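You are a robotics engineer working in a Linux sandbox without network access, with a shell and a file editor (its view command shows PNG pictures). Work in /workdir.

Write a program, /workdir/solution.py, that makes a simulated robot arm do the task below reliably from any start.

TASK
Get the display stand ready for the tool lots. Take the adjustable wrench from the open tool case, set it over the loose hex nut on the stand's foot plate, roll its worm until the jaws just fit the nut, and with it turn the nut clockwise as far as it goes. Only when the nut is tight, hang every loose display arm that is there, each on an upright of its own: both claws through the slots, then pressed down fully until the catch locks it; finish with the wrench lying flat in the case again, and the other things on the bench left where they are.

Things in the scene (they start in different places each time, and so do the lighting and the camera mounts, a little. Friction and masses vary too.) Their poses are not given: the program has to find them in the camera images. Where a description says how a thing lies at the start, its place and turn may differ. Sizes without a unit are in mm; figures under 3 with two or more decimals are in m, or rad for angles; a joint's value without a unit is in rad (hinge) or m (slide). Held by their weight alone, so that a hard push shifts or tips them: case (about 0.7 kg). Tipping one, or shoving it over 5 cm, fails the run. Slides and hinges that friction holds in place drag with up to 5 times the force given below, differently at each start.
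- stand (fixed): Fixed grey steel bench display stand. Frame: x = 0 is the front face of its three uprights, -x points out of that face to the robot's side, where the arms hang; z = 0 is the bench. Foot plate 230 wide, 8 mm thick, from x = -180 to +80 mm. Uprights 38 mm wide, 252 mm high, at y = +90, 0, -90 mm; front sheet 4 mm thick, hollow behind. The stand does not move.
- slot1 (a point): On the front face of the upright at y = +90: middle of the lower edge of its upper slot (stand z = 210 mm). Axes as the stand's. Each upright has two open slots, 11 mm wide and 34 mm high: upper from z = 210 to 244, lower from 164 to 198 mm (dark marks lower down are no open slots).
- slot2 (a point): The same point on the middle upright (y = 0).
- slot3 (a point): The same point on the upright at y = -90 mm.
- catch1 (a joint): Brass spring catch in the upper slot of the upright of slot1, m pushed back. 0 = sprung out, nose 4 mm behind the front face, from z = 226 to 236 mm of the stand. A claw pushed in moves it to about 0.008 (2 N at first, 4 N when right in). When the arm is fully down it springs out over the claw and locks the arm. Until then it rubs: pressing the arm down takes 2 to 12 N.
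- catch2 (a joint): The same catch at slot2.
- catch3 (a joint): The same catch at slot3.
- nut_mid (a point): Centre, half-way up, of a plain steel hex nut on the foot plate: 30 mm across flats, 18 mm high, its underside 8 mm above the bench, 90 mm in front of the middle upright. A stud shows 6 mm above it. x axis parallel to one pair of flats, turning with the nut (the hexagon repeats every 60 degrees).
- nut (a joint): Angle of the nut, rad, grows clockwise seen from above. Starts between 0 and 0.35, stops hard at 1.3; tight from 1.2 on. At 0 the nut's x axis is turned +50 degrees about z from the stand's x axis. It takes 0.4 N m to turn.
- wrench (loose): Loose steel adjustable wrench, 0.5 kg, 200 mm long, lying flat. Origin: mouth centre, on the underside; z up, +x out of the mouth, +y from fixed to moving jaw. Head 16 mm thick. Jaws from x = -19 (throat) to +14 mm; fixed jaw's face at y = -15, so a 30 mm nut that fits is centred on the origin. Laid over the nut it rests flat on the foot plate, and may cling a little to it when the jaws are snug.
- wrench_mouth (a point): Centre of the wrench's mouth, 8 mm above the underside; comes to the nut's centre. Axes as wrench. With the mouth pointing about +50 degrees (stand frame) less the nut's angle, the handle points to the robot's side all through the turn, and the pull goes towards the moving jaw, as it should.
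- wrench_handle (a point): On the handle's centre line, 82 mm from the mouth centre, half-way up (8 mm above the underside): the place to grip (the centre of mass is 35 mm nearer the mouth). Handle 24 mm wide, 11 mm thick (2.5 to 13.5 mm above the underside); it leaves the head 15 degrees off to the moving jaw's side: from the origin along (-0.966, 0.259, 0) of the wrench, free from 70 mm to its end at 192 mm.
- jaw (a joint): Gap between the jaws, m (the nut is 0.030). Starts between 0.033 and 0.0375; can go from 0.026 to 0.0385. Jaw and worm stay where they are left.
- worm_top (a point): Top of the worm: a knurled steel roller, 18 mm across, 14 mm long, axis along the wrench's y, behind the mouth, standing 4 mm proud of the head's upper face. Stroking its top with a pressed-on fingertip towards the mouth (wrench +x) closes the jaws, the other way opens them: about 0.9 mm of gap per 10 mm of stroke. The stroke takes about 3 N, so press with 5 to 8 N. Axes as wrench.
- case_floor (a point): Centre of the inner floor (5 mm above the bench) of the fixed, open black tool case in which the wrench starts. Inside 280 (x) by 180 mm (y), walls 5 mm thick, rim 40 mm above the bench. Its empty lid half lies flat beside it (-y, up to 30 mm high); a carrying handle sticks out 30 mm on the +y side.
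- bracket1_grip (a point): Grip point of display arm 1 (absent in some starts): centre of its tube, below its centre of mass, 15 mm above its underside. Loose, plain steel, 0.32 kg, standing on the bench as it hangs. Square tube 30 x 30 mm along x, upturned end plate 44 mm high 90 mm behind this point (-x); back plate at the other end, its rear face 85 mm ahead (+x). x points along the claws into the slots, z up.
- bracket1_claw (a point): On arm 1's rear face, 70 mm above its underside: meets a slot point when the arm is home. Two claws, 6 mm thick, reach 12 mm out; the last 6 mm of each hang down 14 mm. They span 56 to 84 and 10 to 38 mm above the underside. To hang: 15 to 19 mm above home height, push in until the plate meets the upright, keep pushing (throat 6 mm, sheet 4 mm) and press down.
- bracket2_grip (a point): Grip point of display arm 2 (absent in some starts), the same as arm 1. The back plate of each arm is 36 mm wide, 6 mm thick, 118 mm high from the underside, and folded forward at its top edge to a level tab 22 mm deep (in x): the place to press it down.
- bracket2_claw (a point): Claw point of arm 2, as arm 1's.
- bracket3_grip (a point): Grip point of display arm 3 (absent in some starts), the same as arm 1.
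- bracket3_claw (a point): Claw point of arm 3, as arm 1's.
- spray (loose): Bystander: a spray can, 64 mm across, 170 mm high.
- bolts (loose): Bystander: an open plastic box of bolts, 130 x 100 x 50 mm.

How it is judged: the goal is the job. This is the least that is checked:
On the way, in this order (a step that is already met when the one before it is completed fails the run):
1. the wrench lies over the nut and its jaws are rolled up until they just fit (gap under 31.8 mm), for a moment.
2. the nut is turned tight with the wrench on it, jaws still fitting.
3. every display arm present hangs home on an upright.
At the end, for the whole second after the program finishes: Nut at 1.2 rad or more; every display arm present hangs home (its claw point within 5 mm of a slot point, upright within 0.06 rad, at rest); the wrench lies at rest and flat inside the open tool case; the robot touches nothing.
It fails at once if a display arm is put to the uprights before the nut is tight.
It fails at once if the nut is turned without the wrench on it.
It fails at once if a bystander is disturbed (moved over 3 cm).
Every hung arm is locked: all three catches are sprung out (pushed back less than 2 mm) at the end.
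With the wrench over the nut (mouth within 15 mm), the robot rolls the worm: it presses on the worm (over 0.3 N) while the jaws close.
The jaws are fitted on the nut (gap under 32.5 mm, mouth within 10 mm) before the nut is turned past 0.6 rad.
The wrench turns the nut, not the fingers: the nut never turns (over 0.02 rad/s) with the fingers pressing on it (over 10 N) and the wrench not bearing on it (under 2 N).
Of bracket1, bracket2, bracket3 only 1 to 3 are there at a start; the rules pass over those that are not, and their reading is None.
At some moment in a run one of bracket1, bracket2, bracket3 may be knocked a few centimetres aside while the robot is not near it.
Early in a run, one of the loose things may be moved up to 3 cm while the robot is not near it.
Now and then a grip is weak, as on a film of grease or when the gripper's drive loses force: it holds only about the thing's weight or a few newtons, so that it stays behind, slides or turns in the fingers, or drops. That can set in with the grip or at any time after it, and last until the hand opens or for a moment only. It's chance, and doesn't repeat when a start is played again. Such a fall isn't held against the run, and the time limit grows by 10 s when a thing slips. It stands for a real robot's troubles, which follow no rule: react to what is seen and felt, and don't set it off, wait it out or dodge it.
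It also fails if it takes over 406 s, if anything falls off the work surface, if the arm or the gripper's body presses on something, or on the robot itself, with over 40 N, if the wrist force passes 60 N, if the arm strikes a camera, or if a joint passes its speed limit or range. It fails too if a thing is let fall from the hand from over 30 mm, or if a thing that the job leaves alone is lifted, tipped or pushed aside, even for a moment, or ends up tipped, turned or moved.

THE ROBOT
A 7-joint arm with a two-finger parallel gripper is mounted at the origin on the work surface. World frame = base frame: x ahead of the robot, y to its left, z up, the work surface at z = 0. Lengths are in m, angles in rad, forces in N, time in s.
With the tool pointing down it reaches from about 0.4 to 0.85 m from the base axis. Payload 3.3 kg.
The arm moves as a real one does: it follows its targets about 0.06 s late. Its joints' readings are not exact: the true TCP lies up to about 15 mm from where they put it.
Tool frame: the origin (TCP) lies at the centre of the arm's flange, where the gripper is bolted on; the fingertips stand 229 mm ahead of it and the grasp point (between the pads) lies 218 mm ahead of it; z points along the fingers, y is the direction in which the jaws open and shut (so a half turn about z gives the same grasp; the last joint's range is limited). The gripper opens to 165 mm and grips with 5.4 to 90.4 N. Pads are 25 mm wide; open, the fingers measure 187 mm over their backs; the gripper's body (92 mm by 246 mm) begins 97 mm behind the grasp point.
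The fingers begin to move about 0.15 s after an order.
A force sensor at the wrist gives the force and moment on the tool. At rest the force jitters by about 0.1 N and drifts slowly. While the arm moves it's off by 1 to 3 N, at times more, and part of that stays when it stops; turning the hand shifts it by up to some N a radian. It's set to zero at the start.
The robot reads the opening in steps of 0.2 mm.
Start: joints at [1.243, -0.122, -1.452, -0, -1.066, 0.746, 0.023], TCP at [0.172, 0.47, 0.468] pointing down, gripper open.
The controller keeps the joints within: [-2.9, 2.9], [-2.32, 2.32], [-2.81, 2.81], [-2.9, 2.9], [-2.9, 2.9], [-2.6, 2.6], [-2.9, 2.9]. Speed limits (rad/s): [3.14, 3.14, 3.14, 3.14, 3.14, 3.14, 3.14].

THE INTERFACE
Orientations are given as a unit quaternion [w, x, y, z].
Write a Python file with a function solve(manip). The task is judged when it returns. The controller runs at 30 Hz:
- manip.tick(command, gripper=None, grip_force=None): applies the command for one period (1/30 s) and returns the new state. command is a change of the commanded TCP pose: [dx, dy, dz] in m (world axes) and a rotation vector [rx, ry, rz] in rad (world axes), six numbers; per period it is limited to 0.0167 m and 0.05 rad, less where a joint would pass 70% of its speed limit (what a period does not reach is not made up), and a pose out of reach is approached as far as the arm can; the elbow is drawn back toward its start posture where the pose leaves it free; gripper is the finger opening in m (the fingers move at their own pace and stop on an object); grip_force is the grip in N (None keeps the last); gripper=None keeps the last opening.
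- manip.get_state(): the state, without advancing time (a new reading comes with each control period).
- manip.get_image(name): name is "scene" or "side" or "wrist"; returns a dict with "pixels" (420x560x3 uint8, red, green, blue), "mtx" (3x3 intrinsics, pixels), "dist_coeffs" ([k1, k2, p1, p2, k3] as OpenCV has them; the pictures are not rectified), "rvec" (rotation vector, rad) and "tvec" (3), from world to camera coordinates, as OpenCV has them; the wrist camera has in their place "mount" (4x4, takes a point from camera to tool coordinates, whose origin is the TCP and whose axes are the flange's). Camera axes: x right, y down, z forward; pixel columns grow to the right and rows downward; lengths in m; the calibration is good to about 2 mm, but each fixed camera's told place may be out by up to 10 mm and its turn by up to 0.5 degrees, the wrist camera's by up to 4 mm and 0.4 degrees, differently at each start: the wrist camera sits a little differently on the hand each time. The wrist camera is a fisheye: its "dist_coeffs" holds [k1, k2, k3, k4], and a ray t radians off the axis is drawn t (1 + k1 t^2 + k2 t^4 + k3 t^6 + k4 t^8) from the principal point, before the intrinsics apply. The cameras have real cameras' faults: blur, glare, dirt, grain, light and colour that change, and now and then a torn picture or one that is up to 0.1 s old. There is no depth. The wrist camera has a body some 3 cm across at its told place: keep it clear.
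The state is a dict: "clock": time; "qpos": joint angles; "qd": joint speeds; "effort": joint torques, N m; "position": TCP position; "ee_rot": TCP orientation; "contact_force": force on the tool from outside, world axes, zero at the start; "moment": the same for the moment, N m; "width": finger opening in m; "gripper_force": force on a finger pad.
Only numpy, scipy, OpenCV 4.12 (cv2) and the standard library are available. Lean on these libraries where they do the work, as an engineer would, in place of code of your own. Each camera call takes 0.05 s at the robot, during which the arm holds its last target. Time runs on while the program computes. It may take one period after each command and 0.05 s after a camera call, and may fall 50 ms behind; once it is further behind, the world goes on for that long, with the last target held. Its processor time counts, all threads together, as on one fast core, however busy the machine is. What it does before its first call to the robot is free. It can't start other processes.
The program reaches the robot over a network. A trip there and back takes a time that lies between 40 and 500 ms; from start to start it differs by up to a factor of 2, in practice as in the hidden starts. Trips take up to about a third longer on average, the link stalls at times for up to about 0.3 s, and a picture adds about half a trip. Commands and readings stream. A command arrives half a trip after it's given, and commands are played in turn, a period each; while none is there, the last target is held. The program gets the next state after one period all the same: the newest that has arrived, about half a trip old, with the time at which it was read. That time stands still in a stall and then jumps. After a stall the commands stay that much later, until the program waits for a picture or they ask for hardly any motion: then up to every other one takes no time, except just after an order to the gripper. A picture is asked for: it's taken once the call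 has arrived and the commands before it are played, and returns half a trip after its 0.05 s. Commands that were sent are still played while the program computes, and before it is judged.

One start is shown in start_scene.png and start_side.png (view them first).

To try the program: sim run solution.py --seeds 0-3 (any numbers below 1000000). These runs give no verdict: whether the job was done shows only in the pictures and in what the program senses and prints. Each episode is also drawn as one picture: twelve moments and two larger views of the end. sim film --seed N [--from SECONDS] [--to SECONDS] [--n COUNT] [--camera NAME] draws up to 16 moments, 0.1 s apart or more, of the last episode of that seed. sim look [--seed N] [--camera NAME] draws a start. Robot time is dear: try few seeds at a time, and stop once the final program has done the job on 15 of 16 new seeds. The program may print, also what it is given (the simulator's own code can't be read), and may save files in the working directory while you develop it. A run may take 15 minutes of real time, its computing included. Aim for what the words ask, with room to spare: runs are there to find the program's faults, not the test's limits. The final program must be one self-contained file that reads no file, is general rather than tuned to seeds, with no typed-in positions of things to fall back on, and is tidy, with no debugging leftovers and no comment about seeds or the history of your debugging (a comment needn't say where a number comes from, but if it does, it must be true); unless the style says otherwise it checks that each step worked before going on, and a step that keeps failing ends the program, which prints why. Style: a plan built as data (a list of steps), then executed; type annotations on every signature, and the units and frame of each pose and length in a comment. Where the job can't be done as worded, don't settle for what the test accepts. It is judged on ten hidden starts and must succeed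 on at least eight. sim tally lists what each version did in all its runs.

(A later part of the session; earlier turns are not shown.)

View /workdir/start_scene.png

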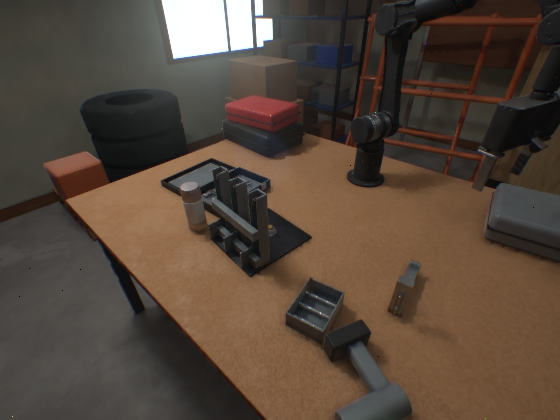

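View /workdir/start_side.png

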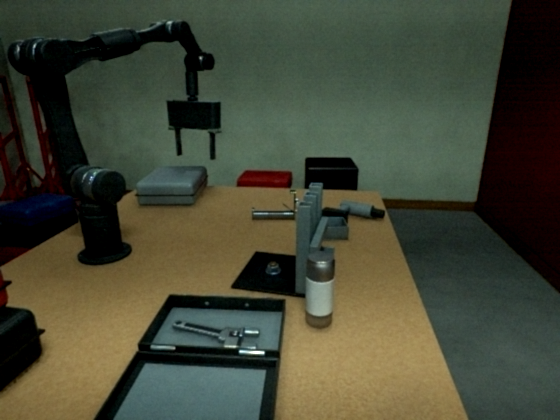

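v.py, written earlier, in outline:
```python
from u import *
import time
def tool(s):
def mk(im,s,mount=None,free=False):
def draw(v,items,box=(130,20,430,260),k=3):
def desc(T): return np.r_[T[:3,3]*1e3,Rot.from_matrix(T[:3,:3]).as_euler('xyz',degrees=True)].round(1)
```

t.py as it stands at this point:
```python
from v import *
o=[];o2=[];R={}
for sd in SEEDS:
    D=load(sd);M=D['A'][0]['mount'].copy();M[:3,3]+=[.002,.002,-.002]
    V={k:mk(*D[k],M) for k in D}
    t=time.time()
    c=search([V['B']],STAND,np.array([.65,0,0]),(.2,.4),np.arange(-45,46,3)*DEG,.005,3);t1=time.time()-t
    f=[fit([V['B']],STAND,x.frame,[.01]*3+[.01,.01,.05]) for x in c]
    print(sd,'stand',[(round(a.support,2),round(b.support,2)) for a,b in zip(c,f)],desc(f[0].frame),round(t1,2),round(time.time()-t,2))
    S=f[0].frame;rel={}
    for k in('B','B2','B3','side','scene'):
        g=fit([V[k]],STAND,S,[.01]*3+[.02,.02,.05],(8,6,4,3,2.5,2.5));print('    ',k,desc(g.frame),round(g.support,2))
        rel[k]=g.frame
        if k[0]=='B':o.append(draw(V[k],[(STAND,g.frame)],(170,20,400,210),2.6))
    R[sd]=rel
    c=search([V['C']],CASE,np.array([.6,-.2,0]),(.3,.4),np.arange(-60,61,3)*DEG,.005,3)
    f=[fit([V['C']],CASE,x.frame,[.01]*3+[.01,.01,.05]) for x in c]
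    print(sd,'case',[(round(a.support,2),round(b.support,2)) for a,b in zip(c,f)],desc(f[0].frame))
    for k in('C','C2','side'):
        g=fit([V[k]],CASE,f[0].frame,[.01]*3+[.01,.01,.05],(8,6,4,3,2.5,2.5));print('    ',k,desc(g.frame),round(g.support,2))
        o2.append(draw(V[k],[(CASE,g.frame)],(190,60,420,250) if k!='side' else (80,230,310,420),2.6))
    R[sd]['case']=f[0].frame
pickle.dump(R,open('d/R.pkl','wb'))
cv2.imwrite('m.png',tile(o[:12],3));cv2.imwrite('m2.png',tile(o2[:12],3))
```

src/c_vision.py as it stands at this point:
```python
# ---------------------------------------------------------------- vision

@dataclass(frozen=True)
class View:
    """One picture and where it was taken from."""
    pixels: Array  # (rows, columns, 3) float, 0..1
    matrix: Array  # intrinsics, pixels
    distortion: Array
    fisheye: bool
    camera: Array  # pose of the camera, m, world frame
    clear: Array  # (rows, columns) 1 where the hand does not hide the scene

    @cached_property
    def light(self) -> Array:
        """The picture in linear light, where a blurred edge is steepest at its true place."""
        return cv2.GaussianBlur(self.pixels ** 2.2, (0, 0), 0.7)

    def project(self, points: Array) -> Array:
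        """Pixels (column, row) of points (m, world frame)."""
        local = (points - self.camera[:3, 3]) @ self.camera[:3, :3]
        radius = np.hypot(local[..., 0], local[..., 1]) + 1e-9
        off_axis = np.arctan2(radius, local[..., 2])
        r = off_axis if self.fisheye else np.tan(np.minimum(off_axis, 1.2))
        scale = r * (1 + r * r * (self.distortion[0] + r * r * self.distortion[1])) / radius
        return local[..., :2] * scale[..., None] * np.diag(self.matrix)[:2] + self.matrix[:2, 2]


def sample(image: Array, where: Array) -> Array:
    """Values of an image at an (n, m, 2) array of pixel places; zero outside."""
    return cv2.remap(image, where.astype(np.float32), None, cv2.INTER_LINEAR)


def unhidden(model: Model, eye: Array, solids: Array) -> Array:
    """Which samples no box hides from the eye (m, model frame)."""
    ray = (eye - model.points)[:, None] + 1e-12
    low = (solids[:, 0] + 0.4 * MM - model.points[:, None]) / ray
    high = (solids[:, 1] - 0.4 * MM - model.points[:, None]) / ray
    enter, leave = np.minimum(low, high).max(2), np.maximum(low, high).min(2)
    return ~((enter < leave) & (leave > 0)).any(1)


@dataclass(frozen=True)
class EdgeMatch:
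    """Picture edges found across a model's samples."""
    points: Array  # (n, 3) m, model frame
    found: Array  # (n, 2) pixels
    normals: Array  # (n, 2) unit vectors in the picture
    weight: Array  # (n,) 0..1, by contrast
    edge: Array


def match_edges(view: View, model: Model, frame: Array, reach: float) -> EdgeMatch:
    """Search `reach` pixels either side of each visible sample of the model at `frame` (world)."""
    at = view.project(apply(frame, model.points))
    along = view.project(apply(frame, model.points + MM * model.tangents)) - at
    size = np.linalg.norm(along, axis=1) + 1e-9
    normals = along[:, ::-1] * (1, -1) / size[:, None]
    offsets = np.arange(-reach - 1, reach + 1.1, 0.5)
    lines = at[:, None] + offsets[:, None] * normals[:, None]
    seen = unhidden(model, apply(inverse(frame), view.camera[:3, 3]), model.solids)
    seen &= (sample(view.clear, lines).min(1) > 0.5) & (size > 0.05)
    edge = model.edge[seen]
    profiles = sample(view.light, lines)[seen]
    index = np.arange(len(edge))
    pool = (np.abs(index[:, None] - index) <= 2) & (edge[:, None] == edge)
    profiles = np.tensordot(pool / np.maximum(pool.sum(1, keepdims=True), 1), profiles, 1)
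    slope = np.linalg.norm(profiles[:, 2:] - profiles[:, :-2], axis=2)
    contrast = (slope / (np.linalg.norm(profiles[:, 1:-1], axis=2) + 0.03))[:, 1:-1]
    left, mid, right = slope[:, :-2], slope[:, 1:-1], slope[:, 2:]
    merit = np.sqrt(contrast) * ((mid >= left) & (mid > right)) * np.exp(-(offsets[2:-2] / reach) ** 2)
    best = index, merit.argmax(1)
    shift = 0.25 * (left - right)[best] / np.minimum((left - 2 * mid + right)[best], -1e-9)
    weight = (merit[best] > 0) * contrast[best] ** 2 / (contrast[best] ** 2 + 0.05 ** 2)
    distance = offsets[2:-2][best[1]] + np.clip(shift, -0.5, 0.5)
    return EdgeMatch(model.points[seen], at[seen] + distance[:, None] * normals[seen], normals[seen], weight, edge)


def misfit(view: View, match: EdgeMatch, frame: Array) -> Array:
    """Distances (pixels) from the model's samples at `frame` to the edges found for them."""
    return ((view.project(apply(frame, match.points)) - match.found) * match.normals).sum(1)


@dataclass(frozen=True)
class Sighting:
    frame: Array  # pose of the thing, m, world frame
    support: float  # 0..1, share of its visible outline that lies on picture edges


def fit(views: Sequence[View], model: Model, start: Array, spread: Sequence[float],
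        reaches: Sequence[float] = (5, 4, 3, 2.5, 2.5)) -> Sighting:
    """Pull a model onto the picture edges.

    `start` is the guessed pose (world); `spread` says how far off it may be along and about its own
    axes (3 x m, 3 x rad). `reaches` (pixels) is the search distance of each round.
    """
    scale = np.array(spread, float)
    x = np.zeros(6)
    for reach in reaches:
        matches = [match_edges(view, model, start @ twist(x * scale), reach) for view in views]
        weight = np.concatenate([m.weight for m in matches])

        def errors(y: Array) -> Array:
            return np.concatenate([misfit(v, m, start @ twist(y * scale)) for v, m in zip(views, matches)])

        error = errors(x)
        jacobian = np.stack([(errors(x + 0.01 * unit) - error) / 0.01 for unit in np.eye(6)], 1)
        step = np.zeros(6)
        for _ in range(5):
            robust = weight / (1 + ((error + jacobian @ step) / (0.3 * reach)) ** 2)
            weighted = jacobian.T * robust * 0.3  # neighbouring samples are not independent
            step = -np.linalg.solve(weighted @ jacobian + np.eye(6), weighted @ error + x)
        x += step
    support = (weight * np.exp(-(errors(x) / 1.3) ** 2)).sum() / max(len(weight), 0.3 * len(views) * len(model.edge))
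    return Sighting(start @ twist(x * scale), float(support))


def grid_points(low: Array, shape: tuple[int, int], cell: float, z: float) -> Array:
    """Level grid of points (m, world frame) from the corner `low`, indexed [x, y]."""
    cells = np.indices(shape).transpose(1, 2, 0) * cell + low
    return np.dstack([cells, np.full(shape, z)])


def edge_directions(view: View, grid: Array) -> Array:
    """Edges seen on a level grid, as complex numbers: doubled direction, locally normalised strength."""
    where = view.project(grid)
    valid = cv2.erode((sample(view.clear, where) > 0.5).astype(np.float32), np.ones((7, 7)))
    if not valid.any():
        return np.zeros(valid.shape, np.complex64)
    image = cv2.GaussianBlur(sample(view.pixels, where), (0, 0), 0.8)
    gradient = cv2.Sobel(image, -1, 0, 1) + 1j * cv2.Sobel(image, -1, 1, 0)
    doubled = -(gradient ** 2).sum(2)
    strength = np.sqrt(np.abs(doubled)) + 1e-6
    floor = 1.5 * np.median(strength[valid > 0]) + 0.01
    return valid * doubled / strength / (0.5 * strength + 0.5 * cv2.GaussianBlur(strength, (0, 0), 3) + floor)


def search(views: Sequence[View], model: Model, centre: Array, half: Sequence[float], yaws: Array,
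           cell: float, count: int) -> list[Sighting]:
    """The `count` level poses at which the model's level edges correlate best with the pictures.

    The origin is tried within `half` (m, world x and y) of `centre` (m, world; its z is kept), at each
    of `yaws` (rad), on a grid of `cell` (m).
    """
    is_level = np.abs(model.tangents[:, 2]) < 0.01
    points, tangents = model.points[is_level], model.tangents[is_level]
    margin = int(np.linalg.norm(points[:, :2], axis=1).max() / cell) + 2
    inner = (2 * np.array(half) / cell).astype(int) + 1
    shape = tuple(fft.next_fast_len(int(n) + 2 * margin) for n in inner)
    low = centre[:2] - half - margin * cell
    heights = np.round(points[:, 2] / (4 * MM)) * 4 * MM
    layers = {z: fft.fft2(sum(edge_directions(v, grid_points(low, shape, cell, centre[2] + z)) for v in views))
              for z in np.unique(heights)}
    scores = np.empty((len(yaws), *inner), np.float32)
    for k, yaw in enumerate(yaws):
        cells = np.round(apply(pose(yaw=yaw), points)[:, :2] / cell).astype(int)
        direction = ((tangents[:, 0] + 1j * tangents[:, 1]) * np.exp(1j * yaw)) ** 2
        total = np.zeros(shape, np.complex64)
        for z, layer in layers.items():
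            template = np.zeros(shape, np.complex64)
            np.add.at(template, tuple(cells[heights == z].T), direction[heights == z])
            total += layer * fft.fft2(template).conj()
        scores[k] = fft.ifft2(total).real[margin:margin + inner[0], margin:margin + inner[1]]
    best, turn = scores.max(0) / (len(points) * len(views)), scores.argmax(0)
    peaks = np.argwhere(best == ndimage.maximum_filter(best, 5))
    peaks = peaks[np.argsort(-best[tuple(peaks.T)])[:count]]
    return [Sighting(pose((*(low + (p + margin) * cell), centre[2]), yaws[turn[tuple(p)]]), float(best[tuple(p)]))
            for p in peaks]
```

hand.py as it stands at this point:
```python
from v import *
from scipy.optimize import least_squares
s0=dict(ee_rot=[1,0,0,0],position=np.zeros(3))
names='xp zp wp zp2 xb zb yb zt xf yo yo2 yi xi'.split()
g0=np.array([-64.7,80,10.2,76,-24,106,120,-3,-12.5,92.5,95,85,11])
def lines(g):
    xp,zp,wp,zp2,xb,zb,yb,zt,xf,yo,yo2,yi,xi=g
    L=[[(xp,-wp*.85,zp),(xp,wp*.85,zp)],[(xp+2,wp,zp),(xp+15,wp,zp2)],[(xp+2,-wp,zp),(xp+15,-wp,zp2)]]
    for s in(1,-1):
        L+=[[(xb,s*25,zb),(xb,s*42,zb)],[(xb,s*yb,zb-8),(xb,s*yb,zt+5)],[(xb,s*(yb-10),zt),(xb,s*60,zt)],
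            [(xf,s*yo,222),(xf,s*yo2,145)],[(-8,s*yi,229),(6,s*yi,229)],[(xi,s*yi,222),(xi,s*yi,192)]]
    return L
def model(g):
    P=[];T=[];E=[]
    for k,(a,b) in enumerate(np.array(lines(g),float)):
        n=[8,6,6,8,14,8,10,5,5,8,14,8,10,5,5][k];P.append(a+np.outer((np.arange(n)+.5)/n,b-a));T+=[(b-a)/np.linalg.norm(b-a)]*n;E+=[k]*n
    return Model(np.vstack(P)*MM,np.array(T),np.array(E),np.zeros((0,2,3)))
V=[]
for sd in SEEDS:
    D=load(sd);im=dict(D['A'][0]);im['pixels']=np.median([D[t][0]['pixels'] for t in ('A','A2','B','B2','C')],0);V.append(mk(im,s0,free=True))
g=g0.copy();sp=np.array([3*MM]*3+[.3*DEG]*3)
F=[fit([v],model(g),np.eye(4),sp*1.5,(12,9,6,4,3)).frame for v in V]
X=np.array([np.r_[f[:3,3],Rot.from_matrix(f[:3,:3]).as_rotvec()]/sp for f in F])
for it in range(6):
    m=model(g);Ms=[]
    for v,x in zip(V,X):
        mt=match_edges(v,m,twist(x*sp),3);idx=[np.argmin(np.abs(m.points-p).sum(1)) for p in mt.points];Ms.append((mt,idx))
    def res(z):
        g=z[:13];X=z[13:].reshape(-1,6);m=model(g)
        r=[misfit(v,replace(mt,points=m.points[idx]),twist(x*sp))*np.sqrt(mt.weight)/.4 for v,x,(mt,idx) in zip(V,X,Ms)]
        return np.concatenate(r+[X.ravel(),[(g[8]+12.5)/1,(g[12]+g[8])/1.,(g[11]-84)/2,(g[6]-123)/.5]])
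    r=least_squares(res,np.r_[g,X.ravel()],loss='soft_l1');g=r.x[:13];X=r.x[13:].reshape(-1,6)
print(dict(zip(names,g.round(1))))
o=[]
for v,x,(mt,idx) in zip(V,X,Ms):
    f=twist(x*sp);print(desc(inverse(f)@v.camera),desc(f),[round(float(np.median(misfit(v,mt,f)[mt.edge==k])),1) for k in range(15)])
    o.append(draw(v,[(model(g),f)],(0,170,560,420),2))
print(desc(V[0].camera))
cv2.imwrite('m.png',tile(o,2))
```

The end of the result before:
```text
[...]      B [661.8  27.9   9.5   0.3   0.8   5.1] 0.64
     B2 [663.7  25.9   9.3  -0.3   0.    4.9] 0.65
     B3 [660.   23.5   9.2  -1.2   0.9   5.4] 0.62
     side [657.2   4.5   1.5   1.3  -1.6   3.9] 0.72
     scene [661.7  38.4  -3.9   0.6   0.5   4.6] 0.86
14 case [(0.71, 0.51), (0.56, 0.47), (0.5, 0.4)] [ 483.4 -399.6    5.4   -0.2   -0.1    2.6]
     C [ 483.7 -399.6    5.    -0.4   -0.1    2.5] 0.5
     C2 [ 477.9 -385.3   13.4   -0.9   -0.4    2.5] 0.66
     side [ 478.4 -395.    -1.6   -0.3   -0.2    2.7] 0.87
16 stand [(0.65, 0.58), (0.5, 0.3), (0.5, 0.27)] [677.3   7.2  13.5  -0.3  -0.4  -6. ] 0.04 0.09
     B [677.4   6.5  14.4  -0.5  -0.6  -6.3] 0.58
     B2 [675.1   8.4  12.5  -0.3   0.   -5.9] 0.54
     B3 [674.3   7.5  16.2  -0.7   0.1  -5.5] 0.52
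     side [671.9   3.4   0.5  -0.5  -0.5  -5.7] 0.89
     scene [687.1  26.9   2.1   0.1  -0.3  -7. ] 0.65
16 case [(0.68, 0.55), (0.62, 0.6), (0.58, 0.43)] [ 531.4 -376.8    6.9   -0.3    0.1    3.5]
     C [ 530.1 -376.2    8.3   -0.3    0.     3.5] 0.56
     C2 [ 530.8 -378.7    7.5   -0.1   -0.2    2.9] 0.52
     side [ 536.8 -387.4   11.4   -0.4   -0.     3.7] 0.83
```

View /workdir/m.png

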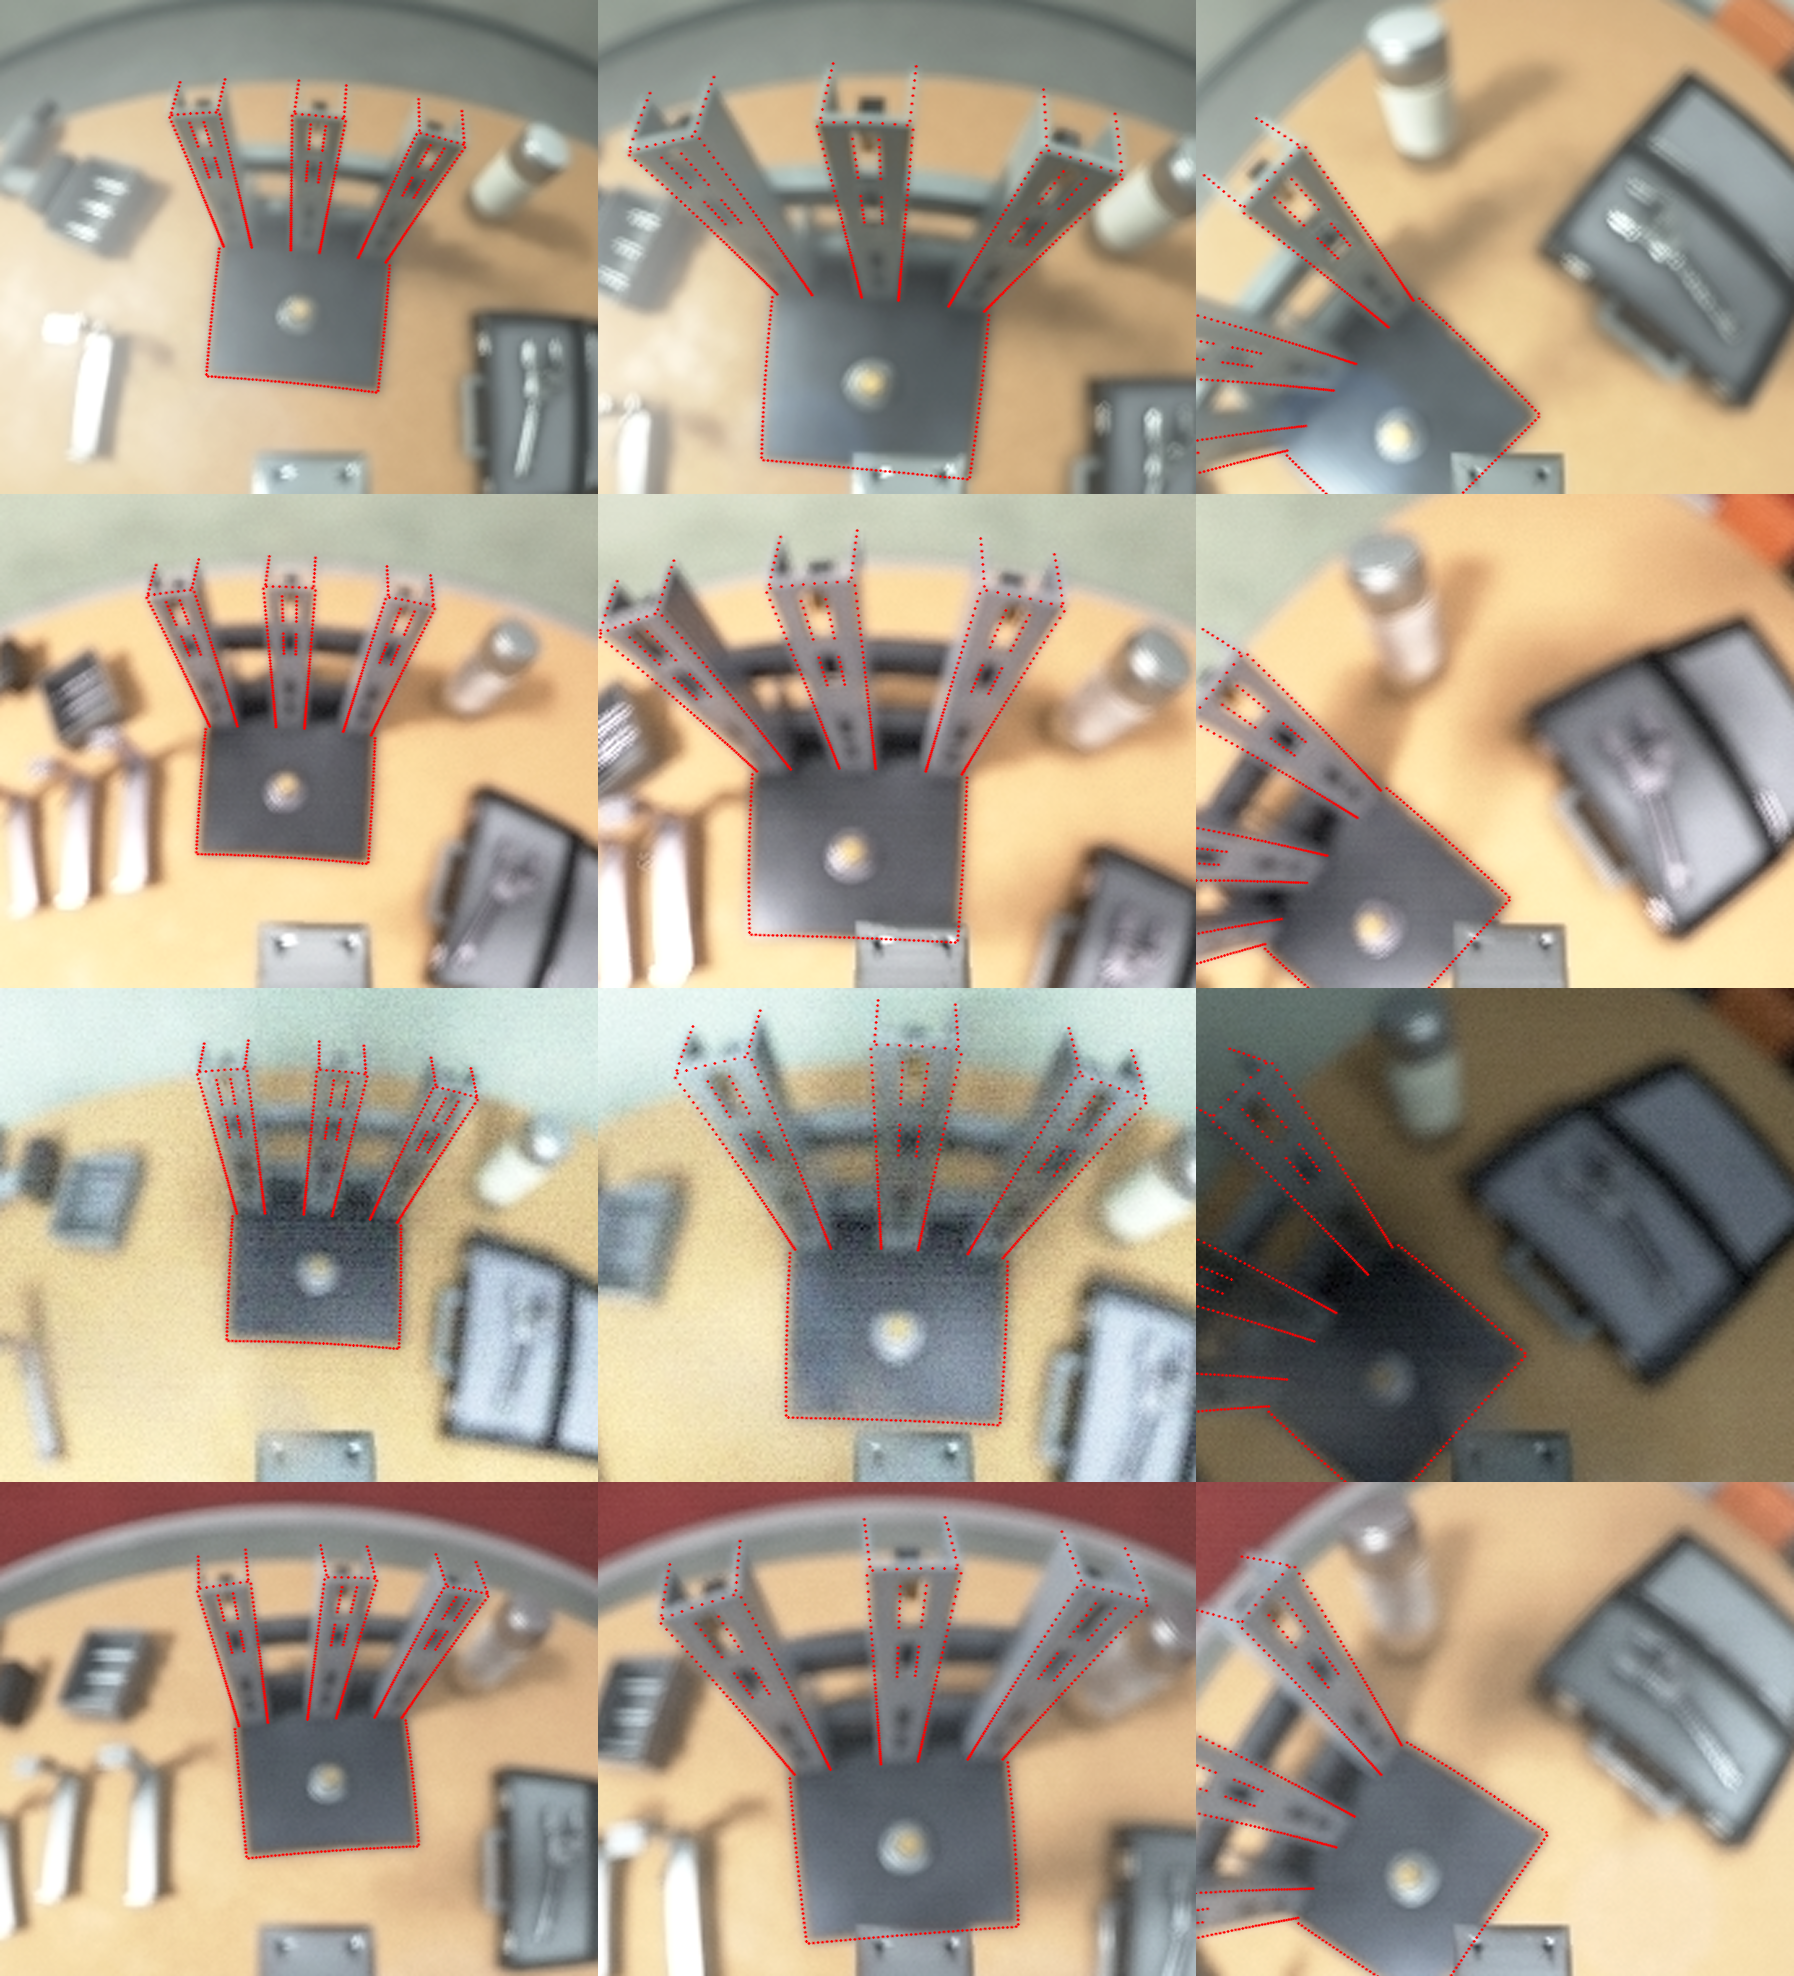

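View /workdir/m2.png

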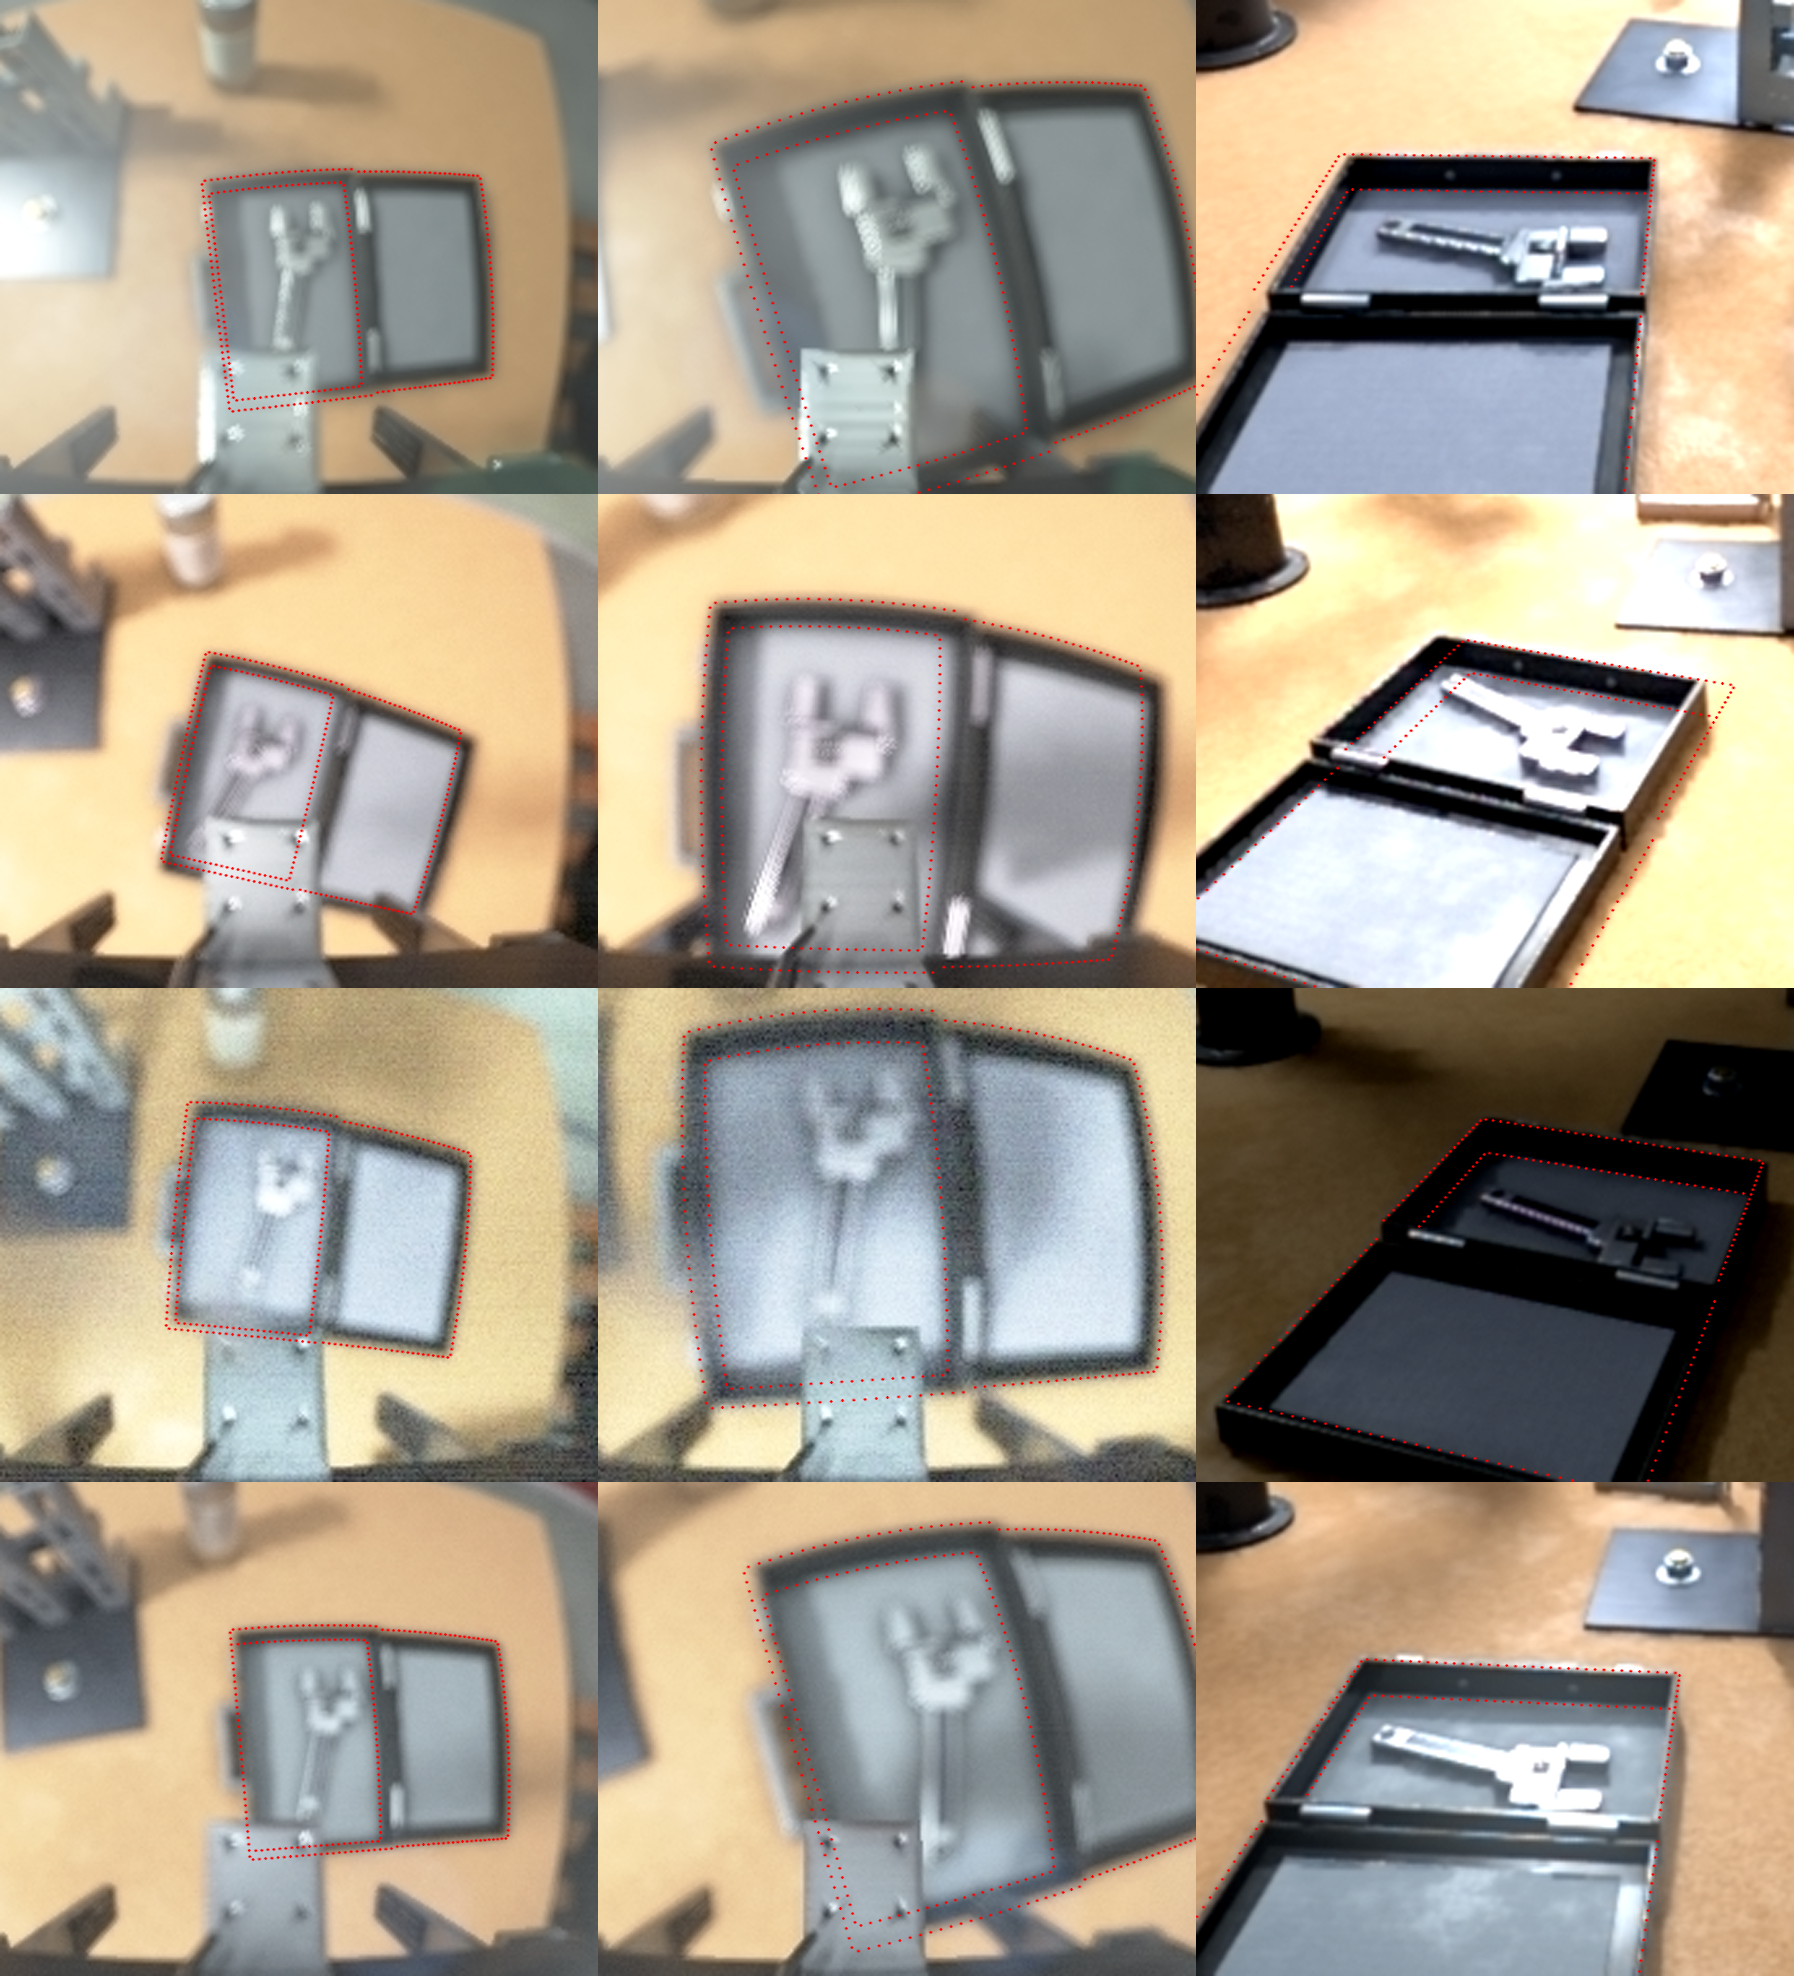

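```bash
cd /workdir; python3 - <<'E'
import pickle
ims,log=pickle.load(open('d/p1.pkl','rb'));pickle.dump((ims,log),open('d/s1.pkl','wb'))
E
cat > t.py <<'E'
from v import *
R=pickle.load(open('d/R.pkl','rb'))
for gam in (1,1.5,2.2):
    def mk2(*a):
        v=mk(*a);v.__dict__['light']=cv2.GaussianBlur(v.pixels**gam,(0,0),.7);return v
    print('gamma',gam)
    D=load(1);M=D['st_hi'][0]['mount'].copy();M[:3,3]+=[.002,-.002,-.002]
    S=search([mk2(*D['st_hi'],M)],STAND,np.array([.65,0,0]),(.2,.4),np.arange(-45,46,3)*DEG,.005,3)[0].frame
    for k in('st_l','st_hi','st_top','st_mid','st_lo','st_lo30','st_lo-30','case_hi0','closed'):
        g=fit([mk2(*D[k],M)],STAND,S,[.01]*3+[.02,.02,.05],(8,6,4,3,2.5,2.5));print('    ',k,desc(g.frame),round(g.support,2))
    res=[];sup=[];dz=[]
    for sd in SEEDS:
        D=load(sd);M=D['A'][0]['mount'].copy();M[:3,3]+=[.002,.002,-.002];zz=[]
        for k in('B','B2'):
            v=mk2(*D[k],M);g=fit([v],STAND,R[sd][k],[.01]*3+[.02,.02,.05]);m=match_edges(v,STAND,g.frame,2.5);e=misfit(v,m,g.frame)
            res.append([np.median(e[m.edge==j]) if (m.edge==j).any() else np.nan for j in range(30)]);sup.append(g.support);zz.append(g.frame[2,3])
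        dz.append(zz)
    print(np.nanmean(res,0).round(1),np.mean(sup),np.array(dz).T*1e3)
E
python3 t.py
```

```text
gamma 1
     st_l [694.4 -13.3  -1.2  -1.    0.1   6.5] 0.25
     st_hi [688.2 -19.3   2.6   1.9   0.2   5.2] 0.28
     st_top [692.1 -17.5  -0.5   1.    0.3   6.7] 0.2
     st_mid [700.2 -20.4  -2.4  -0.7  -0.4   2.5] 0.22
     st_lo [702.3 -22.    8.8  -1.4  -0.5   2.8] 0.27
     st_lo30 [701.6 -21.5   6.2  -0.4   0.3   3.7] 0.24
     st_lo-30 [695.9 -19.4   8.1   0.3  -0.2   4.9] 0.14
     case_hi0 [691.4 -19.    5.4   0.   -1.3   5.4] 0.32
     closed [694.2 -17.9   5.2   0.3  -0.3   5.9] 0.27
[-0.   0.2 -0.1 -0.3 -0.4 -0.4 -0.3 -0.5  0.1  0.3  0.7  0.3 -0.3  0.1  0.5 -0.  -0.1 -0.4  0.4 -0.1 -0.4  0.  -0.1  0.7  0.1  0.7 -0.1  0.1  0.5  0.1] 0.4356838867446804 [[ 9.2853  2.6957  7.2433  9.6629  5.3918 11.2188]
 [ 9.6228  8.0342 12.4516 10.9194  8.2437 10.8823]]
gamma 1.5
     st_l [692.9 -13.    1.   -1.    0.4   6.4] 0.31
     st_hi [683.9 -16.8   6.1   1.7   0.6   6.9] 0.29
     st_top [691.6 -17.1   0.6   0.9   0.5   6.6] 0.27
     st_mid [699.6 -20.4  -1.3  -1.3  -0.4   1.7] 0.27
     st_lo [704.4 -21.1   8.2  -0.8  -1.    3.7] 0.32
     st_lo30 [701.1 -21.4   6.5  -0.4   0.4   3.8] 0.32
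     st_lo-30 [692.3 -20.1   4.3  -0.    1.3   4.5] 0.2
     case_hi0 [690.  -19.    5.9   0.3  -1.2   5.8] 0.38
     closed [692.7 -18.7   6.6   0.   -0.2   5.6] 0.34
[ 0.1  0.2  0.1 -0.1 -0.7 -0.4 -0.3 -1.  -0.   0.4  0.8  0.4 -0.2 -0.1  0.4  0.1 -0.6 -0.3  0.4  0.1 -0.3 -0.  -0.3  0.8  0.1  0.5  0.1 -0.1  0.2  0.3] 0.5311664828148058 [[10.3835  6.3085  8.8832 12.8407  6.897  12.9989]
 [10.0161  8.6365 12.7396 11.6342  8.7651 11.8452]]
gamma 2.2
     st_l [689.2 -12.7   3.1  -1.    1.2   6.3] 0.33
     st_hi [695.6 -16.8   8.2   1.4  -1.2   6.3] 0.34
     st_top [691.5 -16.9   2.6   0.9   0.6   6.6] 0.33
     st_mid [699.6 -20.4  -0.9  -1.3  -0.5   1.9] 0.29
     st_lo [702.8 -19.3   7.2   0.   -1.4   5.8] 0.31
     st_lo30 [700.8 -21.2   6.7  -0.4   0.2   3.9] 0.35
     st_lo-30 [690.1 -20.9   4.7  -0.1   1.9   4. ] 0.25
     case_hi0 [690.  -19.1   6.6   0.2  -1.4   5.7] 0.39
     closed [691.4 -19.1   8.4  -0.3   0.2   5.2] 0.4
[ 0.3  0.2  0.5  0.  -1.2 -0.4 -0.2 -0.6  0.5  0.3  1.3  0.4 -0.2 -0.5  0.   0.2 -0.6 -0.2  0.2 -0.2  0.  -0.  -0.4  0.6  0.7  0.8 -0.2 -0.3  0.   0.2] 0.5854705015734583 [[11.6924 10.7047 10.3213 18.6707  9.1362 14.5656]
 [10.6543  9.1617 13.6517 13.0098  9.4475 12.4996]]
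```

```bash
cd /workdir; sed -i "s/S=search(\[mk2(\*D\['st_hi'\],M)\]/S=search([mk2(*D[k],M) for k in ('st_hi','st_l','closed')]/" t.py; cat >> t.py <<'E'
for sd in SEEDS:
    D=load(sd);M=D['A'][0]['mount'].copy();M[:3,3]+=[.002,.002,-.002];v=mk(*D['B'],M)
    P=np.stack([np.linspace(-.15,-.05,20),np.full(20,.115),np.full(20,.008)],1);uv=v.project(apply(R[sd]['B'],P))
    L=uv[:,None]+np.arange(-7,8)[:,None]*[1,0];p=sample(v.pixels,L).mean(0)[:,0]
    print(sd,(p*255).round(),'\n  ',(-np.diff(p)*255).round(),'\n  ',(-np.diff(p**2.2)*255).round())
E
python3 t.py
```

```text
gamma 1
     st_l [669.8 -15.7   3.9   0.5  -0.8   6.8] 0.33
     st_hi [673.7 -17.8   3.2  -0.6  -1.9   6.7] 0.41
     st_top [679.2 -17.1   5.7   0.1  -2.    6.7] 0.47
     st_mid [667.8 -18.3   7.4  -0.6  -1.    6.6] 0.38
     st_lo [666.5 -21.    3.   -1.7  -0.2   5.8] 0.21
     st_lo30 [666.  -19.    6.9  -0.8  -0.4   6.6] 0.24
     st_lo-30 [667.6 -18.5  -0.8  -1.    0.6   4.8] 0.18
     case_hi0 [668.3 -20.9   6.8  -1.1  -1.5   5.8] 0.45
     closed [666.6 -20.    7.9  -1.3  -0.5   6.2] 0.4
[-0.   0.2 -0.1 -0.3 -0.4 -0.4 -0.3 -0.5  0.1  0.3  0.7  0.3 -0.3  0.1  0.5 -0.  -0.1 -0.4  0.4 -0.1 -0.4  0.  -0.1  0.7  0.1  0.7 -0.1  0.1  0.5  0.1] 0.4356838867446804 [[ 9.2853  2.6957  7.2433  9.6629  5.3918 11.2188]
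 [ 9.6228  8.0342 12.4516 10.9194  8.2437 10.8823]]
gamma 1.5
     st_l [669.1 -15.3   5.7   0.3  -0.8   6.6] 0.4
     st_hi [673.1 -17.5   5.6  -0.6  -2.    6.5] 0.53
     st_top [678.9 -16.7   6.6   0.2  -2.1   6.6] 0.56
     st_mid [667.1 -18.2   7.8  -0.6  -0.9   6.5] 0.51
     st_lo [666.2 -21.1   3.2  -1.7  -0.2   5.9] 0.29
     st_lo30 [665.9 -18.1   7.4  -0.5  -0.4   6.7] 0.38
     st_lo-30 [666.4 -20.6   6.6  -1.6   1.    4.3] 0.29
     case_hi0 [667.6 -19.8   6.5  -0.9  -1.4   6.2] 0.56
     closed [665.  -20.1   9.8  -1.5   0.    5.9] 0.51
[ 0.1  0.2  0.1 -0.1 -0.7 -0.4 -0.3 -1.  -0.   0.4  0.8  0.4 -0.2 -0.1  0.4  0.1 -0.6 -0.3  0.4  0.1 -0.3 -0.  -0.3  0.8  0.1  0.5  0.1 -0.1  0.2  0.3] 0.5311664828148058 [[10.3835  6.3085  8.8832 12.8407  6.897  12.9989]
 [10.0161  8.6365 12.7396 11.6342  8.7651 11.8452]]
gamma 2.2
     st_l [668.4 -15.3   7.7   0.2  -0.8   6.6] 0.45
     st_hi [669.8 -17.8  14.9  -0.6  -0.8   6. ] 0.58
     st_top [678.3 -16.5   7.1   0.3  -2.2   6.4] 0.61
     st_mid [666.7 -18.5   8.4  -0.7  -0.8   6.4] 0.59
     st_lo [665.2 -21.6   3.6  -1.9  -0.    5.7] 0.37
     st_lo30 [665.7 -18.1   7.5  -0.5  -0.4   6.7] 0.46
     st_lo-30 [664.9 -17.2   1.1  -0.7   1.4   4.4] 0.33
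     case_hi0 [666.8 -19.2   6.7  -0.8  -1.2   6.4] 0.62
     closed [663.1 -18.8  10.6  -1.1   0.5   6.6] 0.61
[ 0.3  0.2  0.5  0.  -1.2 -0.4 -0.2 -0.6  0.5  0.3  1.3  0.4 -0.2 -0.5  0.   0.2 -0.6 -0.2  0.2 -0.2  0.  -0.  -0.4  0.6  0.7  0.8 -0.2 -0.3  0.   0.2] 0.5854705015734583 [[11.6924 10.7047 10.3213 18.6707  9.1362 14.5656]
 [10.6543  9.1617 13.6517 13.0098  9.4475 12.4996]]
2 [233. 232. 231. 229. 225. 219. 207. 192. 177. 165. 156. 151. 148. 146. 144.] 
   [ 1.  1.  2.  3.  6. 12. 15. 15. 12.  9.  5.  3.  2.  2.] 
   [ 1.  3.  4.  7. 12. 21. 24. 23. 17. 12.  6.  3.  2.  2.]
5 [255. 255. 254. 254. 251. 243. 228. 203. 175. 145. 118. 105. 102.  99.  98.] 
   [ 0.  0.  1.  3.  8. 16. 24. 28. 30. 27. 13.  4.  2.  1.] 
   [ 0.  1.  1.  5. 17. 32. 44. 44. 37. 27. 10.  3.  2.  1.]
6 [230. 228. 226. 224. 217. 205. 190. 172. 150. 131. 113. 101.  97.  95.  94.] 
   [ 2.  2.  3.  7. 12. 16. 18. 22. 19. 18. 12.  4.  2.  0.] 
   [ 4.  4.  5. 12. 20. 25. 26. 28. 20. 16.  9.  3.  2.  0.]
9 [240. 239. 237. 235. 231. 223. 207. 183. 156. 129. 107.  98.  94.  92.  91.] 
   [ 1.  2.  2.  4.  8. 17. 24. 27. 26. 22. 10.  3.  2.  1.] 
   [ 1.  3.  5.  7. 15. 30. 38. 36. 29. 19.  7.  2.  1.  1.]
14 [194. 195. 194. 192. 188. 181. 169. 151. 133. 117. 102.  94.  91.  88.  89.] 
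   [-1.  1.  2.  4.  8. 12. 17. 18. 16. 15.  8.  3.  2. -1.] 
   [-1.  2.  3.  5. 11. 17. 21. 20. 15. 12.  6.  2.  1. -0.]
16 [218. 217. 215. 212. 207. 198. 183. 165. 146. 131. 121. 116. 116. 116. 116.] 
   [ 1.  2.  3.  5.  9. 15. 18. 18. 15. 11.  4.  1.  0. -0.] 
   [ 2.  4.  6.  9. 15. 24. 25. 22. 16. 10.  4.  1.  0. -0.]
```

```bash
cd /workdir; python3 - <<'E'
s=open('src/c_vision.py').read()
s=s.replace('''"""The picture in linear light, where a blurred edge is steepest at its true place."""
        return cv2.GaussianBlur(self.pixels ** 2.2, (0, 0), 0.7)''','''"""The picture smoothed and nearer to linear light, so that a blurred edge is steepest at its place."""
        return cv2.GaussianBlur(self.pixels ** 1.5, (0, 0), 1.1)''').replace('0.05 ** 2)','0.025 ** 2)')
open('src/c_vision.py','w').write(s)
s=open('hand.py').read()
s=s.replace("yi xi'","yi xi xt yt'").replace("85,11])","85,11,-24,120])").replace("yi,xi=g","yi,xi,xt,yt=g").replace("(xb,s*yb,zt+5)","(xt,s*yt,zt+5)").replace("[(xb,s*(yb-10),zt),(xb,s*60,zt)]","[(xt,s*(yb-10),zt),(xt,s*60,zt)]").replace("z[:13]","z[:15]").replace("z[13:]","z[15:]").replace("x[:13]","x[:15]").replace("x[13:]","x[15:]")
s=s.replace("[X.ravel(),","[X.ravel(),X.mean(0)[[2,3,4]]*15,").replace("(g[12]+g[8])/1.","(g[12]+g[8])/2.").replace("(g[6]-123)/.5","(g[6]-123)/3")
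s=s.replace("# body","#").replace("g=g0.copy()","D=load(1);im=dict(D['br_hi'][0]);im['pixels']=np.median([D[t][0]['pixels'] for t in ('br_hi','br_lo','st_l','st_hi','st_top')],0);V.append(mk(im,s0,free=True))\ng=g0.copy()").replace("g.round(1))))","g.round(1).tolist())))")
open('hand.py','w').write(s)
E
python3 hand.py
```

```text
{'xp': -63.1, 'zp': 99.6, 'wp': 13.6, 'zp2': 95.3, 'xb': -22.5, 'zb': 109.2, 'yb': 120.3, 'zt': -4.6, 'xf': -12.1, 'yo': 90.2, 'yo2': 96.0, 'yi': 85.4, 'xi': 11.6, 'xt': -21.9, 'yt': 130.4}
[-71.9   6.1  18.5 -12.3   0.1 -90.2] [ 1.9 -2.   0.7 -0.1 -0.1  0.2] [1.1, 1.0, -0.4, 0.3, 0.3, 0.4, -0.0, -0.7, -0.7, -0.3, -0.1, 0.1, -0.5, 0.1, 0.4]
[-65.9   6.4  16.  -12.   -0.  -90.1] [-4.2 -2.5  2.7 -0.   0.2  0.1] [0.4, 0.3, -0.3, 0.2, 0.4, 0.0, -0.0, 0.5, 0.6, -0.1, -0.3, -0.1, 0.0, -0.1, -0.3]
[-69.1   6.7  21.3 -12.1   0.3 -89.8] [-1.  -3.2 -2.5 -0.3  0.1 -0.2] [0.3, 0.4, -0.0, 0.5, 0.3, 0.2, 0.0, -0.0, 0.1, -0.2, -0.3, 0.1, -0.0, -0.4, -0.2]
[-70.    6.4  19.9 -12.6  -0.2 -89.9] [ 0.  -2.7 -0.4  0.1 -0.4 -0.1] [0.7, 0.1, -0.1, 0.2, 0.3, 0.0, 0.1, 0.3, -0.0, -0.3, -0.3, -0.3, 0.0, 0.3, 0.1]
[-71.3   7.   17.9 -12.1   0.3 -90.1] [ 1.2 -3.2  1.  -0.3  0.1  0. ] [-0.4, -1.1, 0.5, 0.1, 0.5, 0.1, 0.5, 0.1, 0.3, -0.2, -0.5, -0.2, -0.2, 0.1, -0.4]
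[-71.4   5.9  20.4 -12.2   0.3 -90.3] [ 1.3 -1.9 -1.4 -0.3  0.   0.2] [-2.2, -0.5, 2.5, 0.3, 0.4, 0.3, 0.3, -0.4, -0.1, -0.2, -0.4, 0.0, -0.9, 0.1, 0.1]
[-70.6   2.3  19.  -12.1   0.  -89.8] [ 0.5  1.3 -0.2 -0.1  0.1 -0.2] [0.5, -0.1, 0.1, 0.3, 0.3, 0.0, -0.3, 0.4, 0.4, -0.3, -0.3, -0.2, -0.1, 0.1, -0.3]
[-70.1   3.8  19.  -12.2  -0.  -90. ]
```

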